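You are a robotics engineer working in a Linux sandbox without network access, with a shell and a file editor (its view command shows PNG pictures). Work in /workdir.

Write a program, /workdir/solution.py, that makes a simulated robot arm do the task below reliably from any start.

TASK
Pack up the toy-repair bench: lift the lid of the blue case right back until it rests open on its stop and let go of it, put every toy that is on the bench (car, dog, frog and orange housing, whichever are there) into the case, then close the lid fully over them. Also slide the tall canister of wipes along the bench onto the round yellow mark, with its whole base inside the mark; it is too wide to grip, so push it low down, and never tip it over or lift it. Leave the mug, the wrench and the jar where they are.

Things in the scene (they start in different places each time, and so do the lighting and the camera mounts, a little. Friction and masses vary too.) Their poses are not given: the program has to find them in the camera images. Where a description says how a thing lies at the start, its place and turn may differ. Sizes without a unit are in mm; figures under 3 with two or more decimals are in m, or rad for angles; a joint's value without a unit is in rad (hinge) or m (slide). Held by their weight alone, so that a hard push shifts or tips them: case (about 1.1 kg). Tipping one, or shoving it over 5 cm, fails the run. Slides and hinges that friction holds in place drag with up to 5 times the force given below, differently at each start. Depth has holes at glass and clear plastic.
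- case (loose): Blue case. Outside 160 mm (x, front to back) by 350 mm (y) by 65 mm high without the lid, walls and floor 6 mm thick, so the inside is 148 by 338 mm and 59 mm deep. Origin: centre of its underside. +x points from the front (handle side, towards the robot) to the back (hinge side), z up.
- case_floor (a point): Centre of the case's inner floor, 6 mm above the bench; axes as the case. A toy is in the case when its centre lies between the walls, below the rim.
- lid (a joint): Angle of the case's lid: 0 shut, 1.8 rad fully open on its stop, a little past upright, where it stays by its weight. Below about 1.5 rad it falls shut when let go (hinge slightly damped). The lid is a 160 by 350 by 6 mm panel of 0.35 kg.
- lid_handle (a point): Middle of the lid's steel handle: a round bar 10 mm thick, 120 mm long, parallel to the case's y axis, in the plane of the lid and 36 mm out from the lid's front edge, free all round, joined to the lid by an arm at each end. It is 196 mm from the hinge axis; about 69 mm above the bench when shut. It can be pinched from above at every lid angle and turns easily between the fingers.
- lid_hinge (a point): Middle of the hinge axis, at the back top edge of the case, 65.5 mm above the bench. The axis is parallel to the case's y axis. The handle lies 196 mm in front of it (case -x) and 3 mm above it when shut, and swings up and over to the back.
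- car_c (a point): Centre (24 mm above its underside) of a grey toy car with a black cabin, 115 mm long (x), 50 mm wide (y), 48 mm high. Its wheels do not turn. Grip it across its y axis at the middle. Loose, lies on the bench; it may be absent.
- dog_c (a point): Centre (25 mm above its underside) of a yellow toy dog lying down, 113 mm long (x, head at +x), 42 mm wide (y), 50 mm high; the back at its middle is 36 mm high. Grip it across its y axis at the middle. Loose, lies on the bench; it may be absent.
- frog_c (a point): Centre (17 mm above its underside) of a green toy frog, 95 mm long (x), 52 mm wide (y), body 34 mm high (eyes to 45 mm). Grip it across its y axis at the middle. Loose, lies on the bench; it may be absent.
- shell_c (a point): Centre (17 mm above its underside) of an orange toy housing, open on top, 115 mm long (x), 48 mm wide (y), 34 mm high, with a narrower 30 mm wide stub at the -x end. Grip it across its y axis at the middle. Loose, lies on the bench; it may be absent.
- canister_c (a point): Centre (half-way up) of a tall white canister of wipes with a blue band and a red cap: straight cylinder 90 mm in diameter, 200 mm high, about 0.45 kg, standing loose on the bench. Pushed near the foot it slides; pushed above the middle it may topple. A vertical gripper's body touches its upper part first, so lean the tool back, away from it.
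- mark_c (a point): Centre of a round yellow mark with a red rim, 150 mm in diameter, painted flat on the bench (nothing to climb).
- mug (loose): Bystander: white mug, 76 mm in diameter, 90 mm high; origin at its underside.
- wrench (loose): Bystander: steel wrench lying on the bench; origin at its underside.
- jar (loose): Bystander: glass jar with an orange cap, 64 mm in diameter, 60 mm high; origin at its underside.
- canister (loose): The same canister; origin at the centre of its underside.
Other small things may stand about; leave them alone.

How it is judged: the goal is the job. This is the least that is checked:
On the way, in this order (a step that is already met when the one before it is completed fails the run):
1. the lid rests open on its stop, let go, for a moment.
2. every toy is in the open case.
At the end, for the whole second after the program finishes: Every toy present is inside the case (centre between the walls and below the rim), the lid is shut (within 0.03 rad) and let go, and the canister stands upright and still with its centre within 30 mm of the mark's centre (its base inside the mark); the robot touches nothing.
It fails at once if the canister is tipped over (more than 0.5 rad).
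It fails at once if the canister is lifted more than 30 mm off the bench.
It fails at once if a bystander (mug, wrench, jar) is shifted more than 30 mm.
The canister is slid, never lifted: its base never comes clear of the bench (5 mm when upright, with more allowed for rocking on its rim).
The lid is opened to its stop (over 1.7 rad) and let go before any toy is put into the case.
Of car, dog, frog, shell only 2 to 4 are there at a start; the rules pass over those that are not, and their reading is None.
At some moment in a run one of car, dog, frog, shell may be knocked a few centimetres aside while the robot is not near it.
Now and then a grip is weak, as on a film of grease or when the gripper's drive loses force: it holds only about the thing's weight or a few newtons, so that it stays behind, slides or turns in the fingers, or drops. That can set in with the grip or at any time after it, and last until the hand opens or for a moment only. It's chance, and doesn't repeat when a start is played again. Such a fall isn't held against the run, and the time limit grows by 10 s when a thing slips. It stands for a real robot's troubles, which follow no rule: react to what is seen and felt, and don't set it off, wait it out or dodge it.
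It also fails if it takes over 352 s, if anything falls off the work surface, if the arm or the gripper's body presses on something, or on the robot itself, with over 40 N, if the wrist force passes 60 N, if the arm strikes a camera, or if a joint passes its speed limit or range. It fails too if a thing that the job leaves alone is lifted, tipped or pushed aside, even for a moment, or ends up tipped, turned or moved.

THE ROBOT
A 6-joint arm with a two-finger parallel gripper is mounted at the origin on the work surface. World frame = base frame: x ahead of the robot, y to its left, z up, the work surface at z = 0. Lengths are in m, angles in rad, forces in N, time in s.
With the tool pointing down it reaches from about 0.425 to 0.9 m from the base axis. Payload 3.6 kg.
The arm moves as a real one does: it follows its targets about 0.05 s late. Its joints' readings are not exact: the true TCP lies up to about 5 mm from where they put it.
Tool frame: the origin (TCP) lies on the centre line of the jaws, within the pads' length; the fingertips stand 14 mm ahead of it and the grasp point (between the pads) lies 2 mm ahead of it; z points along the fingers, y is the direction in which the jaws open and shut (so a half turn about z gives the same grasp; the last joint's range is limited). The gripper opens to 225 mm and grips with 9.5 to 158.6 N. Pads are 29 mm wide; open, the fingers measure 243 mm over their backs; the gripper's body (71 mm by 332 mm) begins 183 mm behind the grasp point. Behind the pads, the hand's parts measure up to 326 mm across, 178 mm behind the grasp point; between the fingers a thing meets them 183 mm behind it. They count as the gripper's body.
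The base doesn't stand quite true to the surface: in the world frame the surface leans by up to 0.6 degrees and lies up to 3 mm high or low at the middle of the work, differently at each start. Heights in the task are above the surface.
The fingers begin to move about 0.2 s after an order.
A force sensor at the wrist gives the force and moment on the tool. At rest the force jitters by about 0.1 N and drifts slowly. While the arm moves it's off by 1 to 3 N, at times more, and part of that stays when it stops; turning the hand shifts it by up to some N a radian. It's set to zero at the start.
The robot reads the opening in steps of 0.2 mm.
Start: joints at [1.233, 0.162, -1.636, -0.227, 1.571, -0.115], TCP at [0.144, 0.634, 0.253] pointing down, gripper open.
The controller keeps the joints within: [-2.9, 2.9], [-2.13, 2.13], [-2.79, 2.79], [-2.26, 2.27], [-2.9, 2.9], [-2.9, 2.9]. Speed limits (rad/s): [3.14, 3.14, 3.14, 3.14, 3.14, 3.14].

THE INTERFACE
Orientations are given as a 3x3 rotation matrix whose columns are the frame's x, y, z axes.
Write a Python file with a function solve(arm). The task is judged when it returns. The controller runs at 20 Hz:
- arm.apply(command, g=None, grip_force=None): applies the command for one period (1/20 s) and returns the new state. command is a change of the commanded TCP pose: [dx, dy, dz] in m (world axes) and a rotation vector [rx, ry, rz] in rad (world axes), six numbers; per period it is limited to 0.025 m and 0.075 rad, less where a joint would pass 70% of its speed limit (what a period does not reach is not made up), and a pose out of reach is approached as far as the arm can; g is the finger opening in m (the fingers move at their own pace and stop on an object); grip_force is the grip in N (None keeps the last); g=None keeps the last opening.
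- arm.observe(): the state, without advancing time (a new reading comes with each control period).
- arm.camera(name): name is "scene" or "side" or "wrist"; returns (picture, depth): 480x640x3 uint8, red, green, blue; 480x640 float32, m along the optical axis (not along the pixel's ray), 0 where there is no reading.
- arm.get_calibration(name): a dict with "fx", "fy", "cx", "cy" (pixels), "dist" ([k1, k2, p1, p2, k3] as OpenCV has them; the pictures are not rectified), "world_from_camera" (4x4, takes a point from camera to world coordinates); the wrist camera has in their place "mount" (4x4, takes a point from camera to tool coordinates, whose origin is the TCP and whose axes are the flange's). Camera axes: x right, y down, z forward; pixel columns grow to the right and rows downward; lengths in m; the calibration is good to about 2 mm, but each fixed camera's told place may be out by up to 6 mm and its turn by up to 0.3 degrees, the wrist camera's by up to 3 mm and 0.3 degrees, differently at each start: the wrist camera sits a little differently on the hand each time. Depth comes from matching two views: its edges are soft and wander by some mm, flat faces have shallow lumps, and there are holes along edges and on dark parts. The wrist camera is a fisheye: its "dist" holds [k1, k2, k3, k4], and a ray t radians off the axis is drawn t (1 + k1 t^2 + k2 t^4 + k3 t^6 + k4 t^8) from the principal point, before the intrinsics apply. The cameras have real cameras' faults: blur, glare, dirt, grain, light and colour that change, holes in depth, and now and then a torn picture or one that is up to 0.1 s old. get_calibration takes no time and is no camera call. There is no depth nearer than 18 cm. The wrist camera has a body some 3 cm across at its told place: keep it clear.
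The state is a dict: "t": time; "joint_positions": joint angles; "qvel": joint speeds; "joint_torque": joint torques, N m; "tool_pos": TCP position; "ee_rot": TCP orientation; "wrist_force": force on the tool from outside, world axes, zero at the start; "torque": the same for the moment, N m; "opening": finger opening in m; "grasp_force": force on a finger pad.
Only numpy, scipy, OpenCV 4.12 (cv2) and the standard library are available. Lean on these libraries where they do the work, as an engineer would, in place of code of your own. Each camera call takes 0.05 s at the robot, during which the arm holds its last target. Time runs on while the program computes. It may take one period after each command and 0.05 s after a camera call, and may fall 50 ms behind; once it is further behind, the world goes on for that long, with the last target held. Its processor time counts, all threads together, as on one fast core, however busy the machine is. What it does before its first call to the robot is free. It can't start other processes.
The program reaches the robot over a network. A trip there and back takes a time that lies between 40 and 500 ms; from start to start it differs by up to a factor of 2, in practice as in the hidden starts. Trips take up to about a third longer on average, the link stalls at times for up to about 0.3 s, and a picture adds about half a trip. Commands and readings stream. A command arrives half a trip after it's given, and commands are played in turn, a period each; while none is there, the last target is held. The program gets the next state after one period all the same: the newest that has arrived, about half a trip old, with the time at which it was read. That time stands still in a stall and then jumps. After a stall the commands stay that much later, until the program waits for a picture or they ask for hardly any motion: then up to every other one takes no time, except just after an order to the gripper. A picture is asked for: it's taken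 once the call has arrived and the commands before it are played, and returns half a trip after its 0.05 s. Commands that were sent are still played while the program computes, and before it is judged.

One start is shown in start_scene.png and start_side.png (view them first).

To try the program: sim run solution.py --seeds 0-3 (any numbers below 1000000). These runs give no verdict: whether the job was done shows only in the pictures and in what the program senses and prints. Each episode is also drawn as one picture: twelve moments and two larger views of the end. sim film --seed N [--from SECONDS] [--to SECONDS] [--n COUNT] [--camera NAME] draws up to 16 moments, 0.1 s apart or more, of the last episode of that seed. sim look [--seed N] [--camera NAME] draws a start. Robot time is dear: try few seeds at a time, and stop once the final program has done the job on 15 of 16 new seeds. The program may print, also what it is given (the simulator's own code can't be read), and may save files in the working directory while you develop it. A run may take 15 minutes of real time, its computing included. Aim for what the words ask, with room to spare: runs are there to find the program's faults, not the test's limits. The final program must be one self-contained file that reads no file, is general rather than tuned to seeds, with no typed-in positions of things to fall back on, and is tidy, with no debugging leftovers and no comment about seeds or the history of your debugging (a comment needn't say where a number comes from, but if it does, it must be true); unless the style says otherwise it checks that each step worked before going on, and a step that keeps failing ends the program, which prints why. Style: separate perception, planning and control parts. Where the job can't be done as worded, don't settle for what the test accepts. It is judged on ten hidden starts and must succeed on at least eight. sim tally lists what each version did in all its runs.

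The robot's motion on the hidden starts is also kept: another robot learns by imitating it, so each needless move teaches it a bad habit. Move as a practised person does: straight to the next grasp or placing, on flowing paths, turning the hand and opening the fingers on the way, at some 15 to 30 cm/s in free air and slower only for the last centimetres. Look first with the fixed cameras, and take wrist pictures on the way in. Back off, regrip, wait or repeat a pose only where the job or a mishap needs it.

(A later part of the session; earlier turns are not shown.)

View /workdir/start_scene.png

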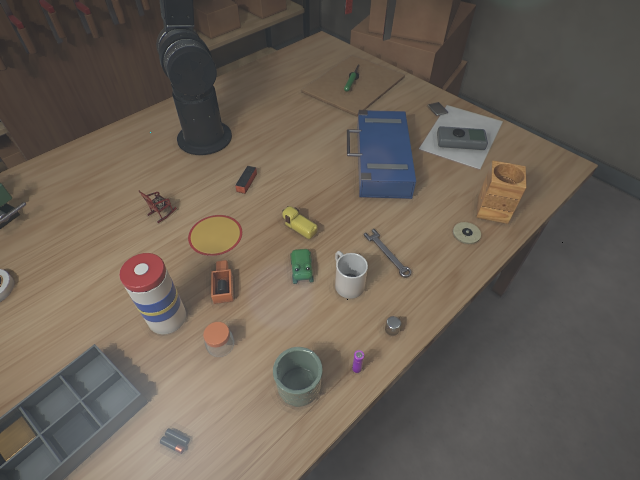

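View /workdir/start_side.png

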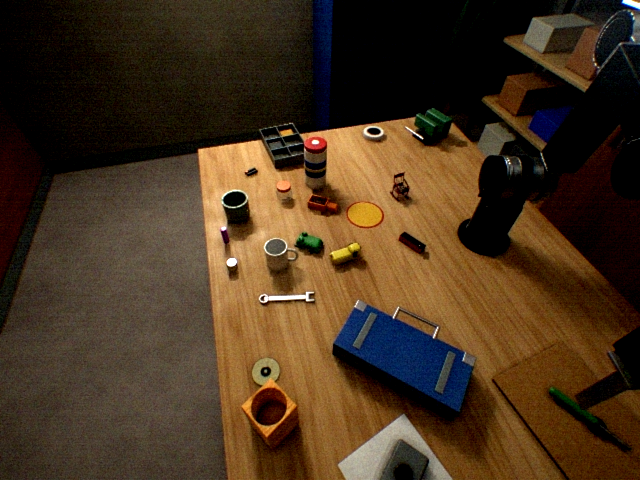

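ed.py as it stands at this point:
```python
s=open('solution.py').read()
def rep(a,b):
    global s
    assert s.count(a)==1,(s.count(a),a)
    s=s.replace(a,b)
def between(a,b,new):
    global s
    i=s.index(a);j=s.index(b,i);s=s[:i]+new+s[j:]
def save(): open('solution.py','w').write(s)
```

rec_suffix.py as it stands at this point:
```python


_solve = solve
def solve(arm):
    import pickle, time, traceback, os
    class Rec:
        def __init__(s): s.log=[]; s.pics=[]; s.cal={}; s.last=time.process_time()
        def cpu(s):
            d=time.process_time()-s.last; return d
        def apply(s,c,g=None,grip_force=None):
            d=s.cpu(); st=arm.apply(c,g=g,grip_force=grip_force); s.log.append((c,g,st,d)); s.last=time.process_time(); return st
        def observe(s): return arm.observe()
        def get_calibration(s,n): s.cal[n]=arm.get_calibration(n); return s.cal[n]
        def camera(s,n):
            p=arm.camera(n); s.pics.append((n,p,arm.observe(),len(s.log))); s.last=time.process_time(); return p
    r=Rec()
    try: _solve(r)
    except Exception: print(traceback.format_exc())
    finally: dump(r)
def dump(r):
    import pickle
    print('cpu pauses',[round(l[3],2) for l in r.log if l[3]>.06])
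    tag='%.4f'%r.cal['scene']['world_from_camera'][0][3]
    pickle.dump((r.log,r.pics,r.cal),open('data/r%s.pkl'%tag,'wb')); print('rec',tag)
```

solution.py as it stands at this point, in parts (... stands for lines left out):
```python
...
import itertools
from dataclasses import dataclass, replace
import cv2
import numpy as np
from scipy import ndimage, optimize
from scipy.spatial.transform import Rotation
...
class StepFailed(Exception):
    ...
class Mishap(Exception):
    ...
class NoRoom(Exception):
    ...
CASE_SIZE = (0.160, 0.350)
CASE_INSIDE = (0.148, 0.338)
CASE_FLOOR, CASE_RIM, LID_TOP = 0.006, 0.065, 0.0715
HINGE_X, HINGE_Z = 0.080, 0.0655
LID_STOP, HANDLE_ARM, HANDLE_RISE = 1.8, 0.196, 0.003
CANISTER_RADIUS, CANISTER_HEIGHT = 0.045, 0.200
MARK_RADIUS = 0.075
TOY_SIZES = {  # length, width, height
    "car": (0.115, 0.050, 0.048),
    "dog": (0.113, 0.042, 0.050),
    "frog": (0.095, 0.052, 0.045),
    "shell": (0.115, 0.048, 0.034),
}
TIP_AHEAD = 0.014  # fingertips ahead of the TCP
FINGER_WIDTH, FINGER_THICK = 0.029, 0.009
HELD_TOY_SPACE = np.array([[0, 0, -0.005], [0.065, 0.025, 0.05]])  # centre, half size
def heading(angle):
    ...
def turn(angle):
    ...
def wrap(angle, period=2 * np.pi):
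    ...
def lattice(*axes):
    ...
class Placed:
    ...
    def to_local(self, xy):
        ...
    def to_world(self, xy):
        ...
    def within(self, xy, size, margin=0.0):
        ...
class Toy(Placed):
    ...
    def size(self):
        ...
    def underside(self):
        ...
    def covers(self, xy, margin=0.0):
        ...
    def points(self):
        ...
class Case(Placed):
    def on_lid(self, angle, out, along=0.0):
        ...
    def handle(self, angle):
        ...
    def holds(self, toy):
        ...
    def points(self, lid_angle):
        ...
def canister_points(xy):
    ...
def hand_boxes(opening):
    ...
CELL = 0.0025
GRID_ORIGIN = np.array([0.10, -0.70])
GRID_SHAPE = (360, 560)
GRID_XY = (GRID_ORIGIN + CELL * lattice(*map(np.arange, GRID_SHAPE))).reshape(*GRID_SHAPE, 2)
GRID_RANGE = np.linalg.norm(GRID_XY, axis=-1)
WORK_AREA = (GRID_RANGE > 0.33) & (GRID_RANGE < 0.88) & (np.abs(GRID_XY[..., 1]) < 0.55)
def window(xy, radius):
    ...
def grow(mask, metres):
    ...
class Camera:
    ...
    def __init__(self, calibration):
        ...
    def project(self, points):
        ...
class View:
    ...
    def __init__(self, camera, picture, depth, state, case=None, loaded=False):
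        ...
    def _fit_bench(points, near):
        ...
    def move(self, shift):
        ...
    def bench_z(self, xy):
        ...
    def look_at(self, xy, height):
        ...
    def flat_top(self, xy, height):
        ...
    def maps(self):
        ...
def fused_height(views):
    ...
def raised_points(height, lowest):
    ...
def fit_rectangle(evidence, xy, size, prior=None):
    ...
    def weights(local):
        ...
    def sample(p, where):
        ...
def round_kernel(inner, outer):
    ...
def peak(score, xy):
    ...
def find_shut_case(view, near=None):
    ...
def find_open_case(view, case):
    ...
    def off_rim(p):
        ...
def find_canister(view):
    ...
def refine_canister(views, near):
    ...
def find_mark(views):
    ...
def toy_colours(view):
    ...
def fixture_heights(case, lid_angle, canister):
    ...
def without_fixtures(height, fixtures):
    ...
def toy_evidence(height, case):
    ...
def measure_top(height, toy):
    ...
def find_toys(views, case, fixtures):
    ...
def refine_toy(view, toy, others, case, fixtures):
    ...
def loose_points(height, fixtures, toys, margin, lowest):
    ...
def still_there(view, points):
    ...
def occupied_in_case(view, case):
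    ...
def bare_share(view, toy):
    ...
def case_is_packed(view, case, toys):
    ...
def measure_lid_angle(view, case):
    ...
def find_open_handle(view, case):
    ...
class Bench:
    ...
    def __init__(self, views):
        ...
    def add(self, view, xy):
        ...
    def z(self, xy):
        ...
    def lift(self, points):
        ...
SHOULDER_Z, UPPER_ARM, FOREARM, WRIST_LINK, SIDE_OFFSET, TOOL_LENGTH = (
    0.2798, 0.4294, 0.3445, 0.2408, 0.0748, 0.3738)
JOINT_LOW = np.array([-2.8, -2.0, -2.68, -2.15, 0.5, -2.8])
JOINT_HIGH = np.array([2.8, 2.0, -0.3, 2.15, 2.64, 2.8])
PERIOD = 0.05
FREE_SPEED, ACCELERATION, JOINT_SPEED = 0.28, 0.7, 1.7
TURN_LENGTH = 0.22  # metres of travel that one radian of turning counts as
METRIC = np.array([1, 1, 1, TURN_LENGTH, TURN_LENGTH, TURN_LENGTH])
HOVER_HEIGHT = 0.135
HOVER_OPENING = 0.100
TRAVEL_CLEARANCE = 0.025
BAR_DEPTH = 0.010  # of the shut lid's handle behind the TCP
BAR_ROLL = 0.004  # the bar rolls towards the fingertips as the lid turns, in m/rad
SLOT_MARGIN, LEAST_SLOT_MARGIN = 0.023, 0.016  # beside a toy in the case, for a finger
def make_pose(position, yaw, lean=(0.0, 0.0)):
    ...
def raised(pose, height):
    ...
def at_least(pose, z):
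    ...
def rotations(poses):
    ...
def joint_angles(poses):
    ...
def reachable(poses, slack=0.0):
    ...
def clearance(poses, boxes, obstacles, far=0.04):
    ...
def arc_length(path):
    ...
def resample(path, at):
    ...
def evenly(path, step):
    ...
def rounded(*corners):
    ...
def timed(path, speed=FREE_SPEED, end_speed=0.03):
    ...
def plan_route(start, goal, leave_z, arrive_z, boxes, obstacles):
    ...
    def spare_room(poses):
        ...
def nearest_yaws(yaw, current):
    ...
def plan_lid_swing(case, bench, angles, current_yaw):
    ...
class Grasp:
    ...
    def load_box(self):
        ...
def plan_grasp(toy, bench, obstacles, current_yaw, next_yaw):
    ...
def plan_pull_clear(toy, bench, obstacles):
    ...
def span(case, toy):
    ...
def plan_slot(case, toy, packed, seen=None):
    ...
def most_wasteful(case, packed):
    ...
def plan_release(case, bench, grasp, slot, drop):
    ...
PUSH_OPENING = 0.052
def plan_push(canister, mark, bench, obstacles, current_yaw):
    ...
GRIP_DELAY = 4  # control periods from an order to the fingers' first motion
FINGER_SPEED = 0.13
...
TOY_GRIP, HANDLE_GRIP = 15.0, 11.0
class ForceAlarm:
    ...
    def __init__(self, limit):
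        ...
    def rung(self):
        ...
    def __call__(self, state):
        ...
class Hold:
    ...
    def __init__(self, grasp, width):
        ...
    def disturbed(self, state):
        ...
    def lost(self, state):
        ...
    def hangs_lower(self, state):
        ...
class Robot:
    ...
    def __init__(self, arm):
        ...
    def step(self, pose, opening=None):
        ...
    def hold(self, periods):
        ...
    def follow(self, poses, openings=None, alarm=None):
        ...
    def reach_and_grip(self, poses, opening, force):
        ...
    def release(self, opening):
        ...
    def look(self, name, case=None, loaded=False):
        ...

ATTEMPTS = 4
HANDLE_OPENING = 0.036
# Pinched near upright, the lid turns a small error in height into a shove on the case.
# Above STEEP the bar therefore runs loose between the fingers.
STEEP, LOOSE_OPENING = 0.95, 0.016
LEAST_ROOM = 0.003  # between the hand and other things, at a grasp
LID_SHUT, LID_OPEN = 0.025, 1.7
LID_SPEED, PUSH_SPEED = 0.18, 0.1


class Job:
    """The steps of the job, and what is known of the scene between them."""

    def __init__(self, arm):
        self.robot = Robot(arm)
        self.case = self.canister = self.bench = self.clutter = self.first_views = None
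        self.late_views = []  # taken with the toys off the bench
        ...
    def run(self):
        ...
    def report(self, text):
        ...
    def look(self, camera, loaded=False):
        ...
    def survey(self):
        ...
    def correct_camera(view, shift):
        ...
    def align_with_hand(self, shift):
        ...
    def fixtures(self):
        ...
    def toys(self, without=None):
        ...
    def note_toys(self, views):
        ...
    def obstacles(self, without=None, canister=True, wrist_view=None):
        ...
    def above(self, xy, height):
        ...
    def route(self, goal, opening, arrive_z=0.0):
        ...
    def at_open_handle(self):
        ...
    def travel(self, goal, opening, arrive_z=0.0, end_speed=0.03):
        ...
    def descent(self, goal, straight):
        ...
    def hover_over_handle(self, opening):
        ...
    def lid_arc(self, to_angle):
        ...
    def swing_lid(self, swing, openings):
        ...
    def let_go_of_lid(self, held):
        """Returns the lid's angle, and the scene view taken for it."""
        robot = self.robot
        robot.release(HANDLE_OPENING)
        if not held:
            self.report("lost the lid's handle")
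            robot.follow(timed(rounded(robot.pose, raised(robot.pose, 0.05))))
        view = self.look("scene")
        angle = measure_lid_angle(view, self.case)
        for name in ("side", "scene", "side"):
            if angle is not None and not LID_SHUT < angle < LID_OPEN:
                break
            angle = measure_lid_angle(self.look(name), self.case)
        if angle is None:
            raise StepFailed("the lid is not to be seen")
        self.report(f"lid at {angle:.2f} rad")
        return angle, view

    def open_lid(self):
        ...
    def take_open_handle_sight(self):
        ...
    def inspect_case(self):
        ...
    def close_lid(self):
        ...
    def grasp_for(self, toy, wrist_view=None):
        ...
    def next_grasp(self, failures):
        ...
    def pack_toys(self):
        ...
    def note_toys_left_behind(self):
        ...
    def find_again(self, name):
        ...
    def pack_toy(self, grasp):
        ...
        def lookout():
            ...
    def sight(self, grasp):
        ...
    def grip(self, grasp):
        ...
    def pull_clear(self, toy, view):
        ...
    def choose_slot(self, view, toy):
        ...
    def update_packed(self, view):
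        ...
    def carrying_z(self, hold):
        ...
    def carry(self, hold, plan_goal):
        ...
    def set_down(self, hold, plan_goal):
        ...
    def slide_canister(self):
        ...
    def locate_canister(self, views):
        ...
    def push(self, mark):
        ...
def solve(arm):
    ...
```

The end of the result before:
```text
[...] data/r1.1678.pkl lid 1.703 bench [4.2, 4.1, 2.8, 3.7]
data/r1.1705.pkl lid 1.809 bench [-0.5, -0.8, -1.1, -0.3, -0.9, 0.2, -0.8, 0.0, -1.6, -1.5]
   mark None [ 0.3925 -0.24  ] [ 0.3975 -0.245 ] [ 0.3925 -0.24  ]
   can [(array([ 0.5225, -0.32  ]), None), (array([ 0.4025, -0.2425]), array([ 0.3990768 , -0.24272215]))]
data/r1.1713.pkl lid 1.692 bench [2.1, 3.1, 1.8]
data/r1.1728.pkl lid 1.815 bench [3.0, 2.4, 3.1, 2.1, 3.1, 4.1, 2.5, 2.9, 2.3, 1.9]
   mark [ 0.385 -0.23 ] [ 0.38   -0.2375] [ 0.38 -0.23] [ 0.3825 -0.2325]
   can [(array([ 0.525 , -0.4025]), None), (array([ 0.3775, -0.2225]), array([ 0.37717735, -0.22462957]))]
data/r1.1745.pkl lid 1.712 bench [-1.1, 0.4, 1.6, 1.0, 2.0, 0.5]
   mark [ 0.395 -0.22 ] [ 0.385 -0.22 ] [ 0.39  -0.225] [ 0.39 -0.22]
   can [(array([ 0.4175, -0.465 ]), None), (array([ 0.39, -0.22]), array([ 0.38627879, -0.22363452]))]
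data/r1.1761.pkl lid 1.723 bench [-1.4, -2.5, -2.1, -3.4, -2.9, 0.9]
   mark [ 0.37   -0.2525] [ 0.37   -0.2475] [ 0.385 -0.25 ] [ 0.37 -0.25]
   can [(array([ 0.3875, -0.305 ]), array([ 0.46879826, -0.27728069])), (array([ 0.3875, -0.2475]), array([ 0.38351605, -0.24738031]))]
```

```bash
cd /workdir; cat > edit6.py <<'E'
from ed import *
between('        if not held:\n            self.report("lost','        if angle is None:\n            raise StepFailed("the lid is not','''        view = angle = None
        if held:
            view = self.look("scene")
            angle = measure_lid_angle(view, self.case)
        else:
            self.report("lost the lid's handle")
        if not settled(angle):  # get clear of it, and give it time to fall one way or the other
            robot.follow(timed(rounded(robot.pose, raised(robot.pose, 0.06))))
            for _ in range(ATTEMPTS):
                view = self.look("scene")
                angle = measure_lid_angle(view, self.case)
                if angle is None:
                    angle = measure_lid_angle(self.look("side"), self.case)
                if settled(angle):
                    break
''')
rep('''LID_SHUT, LID_OPEN = 0.025, 1.7
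''','''LID_SHUT, LID_OPEN = 0.025, 1.73
''')
rep('''class Job:''','''def settled(lid_angle):
    return lid_angle is not None and not LID_SHUT <= lid_angle <= LID_OPEN


class Job:''')
save()
E
python3 edit6.py
python3 - <<'E'
s=open('/workdir/rec_suffix.py').read()
s=s.replace("d=s.cpu(); st=arm.apply(c,g=g,grip_force=grip_force);","d=s.cpu(); g=s.inject(g); st=arm.apply(c,g=g,grip_force=grip_force);")
s=s.replace("        def observe(s)","""        want=None; n=0; cd=-1; left=3
        def inject(s,g):
            if not INJECT: return g
            if g is not None:
                if g==0 and s.want!=0:
                    s.n+=1
                    lid=s.log[-1][2]['opening']<.04
                    if s.left and rng.random()<(.3 if lid else .6):
                        s.cd=int(rng.integers(8,40) if lid else rng.integers(28,100)); s.left-=1
                elif g!=0: s.cd=-1
                s.want=g
            if s.cd>=0:
                s.cd-=1
                if s.cd==3: print('  INJECT at',s.log[-1][2]['t'],s.log[-1][2]['tool_pos'].round(3)); return s.log[-1][2]['opening']+.02
                if s.cd==0: return 0.0
            return g
        def observe(s)""").replace("    class Rec:","    rng=np.random.default_rng(int(arm.get_calibration('scene')['world_from_camera'][0][3]*1e6))\n    class Rec:")
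open('/workdir/rec_suffix.py','w').write(s)
E
cat > dev.sh <<'E'
(cat solution.py; echo "INJECT=${2:-0}"; cat rec_suffix.py) > dev.py; sim run dev.py --seeds $1
E
bash dev.sh 30-35 1
```

```text
seed 30: ran (53.23 s, 1.46 s of it while the program computed)
  peaks (forces smoothed over 0.04 s; joint_speed as a share of its limit): {'wrist_N': 10.5, 'joint_speed': 0.39}
  printed:
    [  0.6 s] toys on the bench: car, frog
      INJECT at 6.425 [0.415 0.158 0.111]
    [  9.8 s] lid at 1.81 rad
      INJECT at 17.4167 [0.354 0.242 0.135]
    [ 18.8 s] car: it slipped from the fingers
      INJECT at 24.5917 [0.341 0.262 0.132]
    [ 26.1 s] car: it slipped from the fingers
    [ 36.8 s] frog is in the case
    [ 44.4 s] lid at 0.00 rad
    [ 44.4 s] canister 148 mm from the mark's centre
    [ 51.8 s] canister 6 mm from the mark's centre
    [ 51.8 s] the job is done
    cpu pauses [0.33, 0.08, 0.07, 0.1, 0.08, 0.24, 0.09, 0.08, 0.19, 0.08, 0.12, 0.24, 0.13, 0.39]
    rec 1.1509
seed 31: ran (44.93 s, 1.29 s of it while the program computed)
  peaks (forces smoothed over 0.04 s; joint_speed as a share of its limit): {'wrist_N': 26.69, 'joint_speed': 0.44}
  printed:
    [  0.7 s] toys on the bench: car, shell
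    [  9.2 s] lid at 1.79 rad
    [ 18.9 s] car is in the case
    [ 29.4 s] shell is in the case
    [ 37.0 s] lid at 0.00 rad
    [ 37.0 s] canister 98 mm from the mark's centre
    [ 43.4 s] canister 5 mm from the mark's centre
    [ 43.4 s] the job is done
    cpu pauses [0.33, 0.07, 0.1, 0.1, 0.07, 0.1, 0.22, 0.09, 0.52]
    rec 1.1556
seed 32: ran (14.79 s, 0.41 s of it while the program computed)
  peaks (forces smoothed over 0.04 s; joint_speed as a share of its limit): {'wrist_N': 7.95, 'joint_speed': 0.33}
  printed:
    [  0.5 s] toys on the bench: dog, frog
      INJECT at 5.6333 [0.433 0.234 0.072]
    [ 10.4 s] lid at 1.65 rad
    [ 13.3 s] stopped: the lid does not stay open
    cpu pauses [0.3, 0.12, 0.08, 0.09]
    rec 1.1829
seed 33: ran (54.96 s, 1.36 s of it while the program computed)
  peaks (forces smoothed over 0.04 s; joint_speed as a share of its limit): {'wrist_N': 24.32, 'joint_speed': 0.46}
  printed:
    [  0.8 s] toys on the bench: car, dog
    [  9.1 s] lid at 1.81 rad
      INJECT at 14.925 [ 0.515 -0.055  0.026]
    [ 16.3 s] car: it slipped from the fingers
    [ 25.9 s] car is in the case
    [ 37.3 s] dog is in the case
      INJECT at 43.05 [0.477 0.351 0.241]
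    [ 45.0 s] lid at -0.00 rad
    [ 45.0 s] canister 221 mm from the mark's centre
    [ 53.4 s] canister 5 mm from the mark's centre
    [ 53.4 s] the job is done
    cpu pauses [0.28, 0.07, 0.1, 0.21, 0.12, 0.08, 0.1, 0.11, 0.25, 0.14, 0.49]
    rec 1.1816
seed 34: ran (75.45 s, 1.88 s of it while the program computed)
  peaks (forces smoothed over 0.04 s; joint_speed as a share of its limit): {'wrist_N': 9.52, 'joint_speed': 0.42}
  printed:
    [  0.6 s] toys on the bench: car, dog, frog, shell
    [  8.6 s] lid at 1.77 rad
    [ 18.3 s] dog is in the case
    [ 28.5 s] shell is in the case
      INJECT at 34.375 [ 0.502 -0.105  0.103]
    [ 34.6 s] car: it slipped from the fingers
    [ 39.5 s] car: it slipped from the fingers
    [ 49.2 s] frog is in the case
    [ 58.4 s] car is in the case
    [ 66.0 s] lid at 0.01 rad
    [ 66.0 s] canister 180 mm from the mark's centre
    [ 74.0 s] canister 4 mm from the mark's centre
    [ 74.0 s] the job is done
    cpu pauses [0.42, 0.11, 0.06, 0.1, 0.11, 0.1, 0.12, 0.37, 0.11, 0.22, 0.07, 0.17, 0.09, 0.2, 0.32, 0.14, 0.5]
    rec 1.1572
seed 35: ran (58.99 s, 1.79 s of it while the program computed)
  peaks (forces smoothed over 0.04 s; joint_speed as a share of its limit): {'wrist_N': 9.0, 'joint_speed': 0.39}
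  printed:
    [  0.6 s] toys on the bench: dog, shell
    [  9.2 s] lid at 1.81 rad
    [ 15.6 s] shell: it slipped from the fingers
      INJECT at 21.9333 [0.441 0.238 0.138]
    [ 23.6 s] shell: it slipped from the fingers
      INJECT at 30.3083 [ 0.599 -0.302  0.023]
    [ 31.6 s] dog: it slipped from the fingers
    [ 41.4 s] dog is in the case
    [ 49.1 s] lid at 0.00 rad
    [ 49.1 s] canister 259 mm from the mark's centre
    [ 57.5 s] canister 4 mm from the mark's centre
    [ 57.5 s] the job is done
    cpu pauses [0.49, 0.09, 0.1, 0.3, 0.07, 0.08, 0.23, 0.11, 0.35, 0.14, 0.09, 0.28, 0.14, 0.66]
    rec 1.1772
seed 30 drawn, picture: /workdir/pics/film_36_30.png
seed 31 drawn, picture: /workdir/pics/film_36_31.png
seed 32 drawn, picture: /workdir/pics/film_36_32.png
seed 33 drawn, picture: /workdir/pics/film_36_33.png
seed 34 drawn, picture: /workdir/pics/film_36_34.png
seed 35 drawn, picture: /workdir/pics/film_36_35.png
6 run
```

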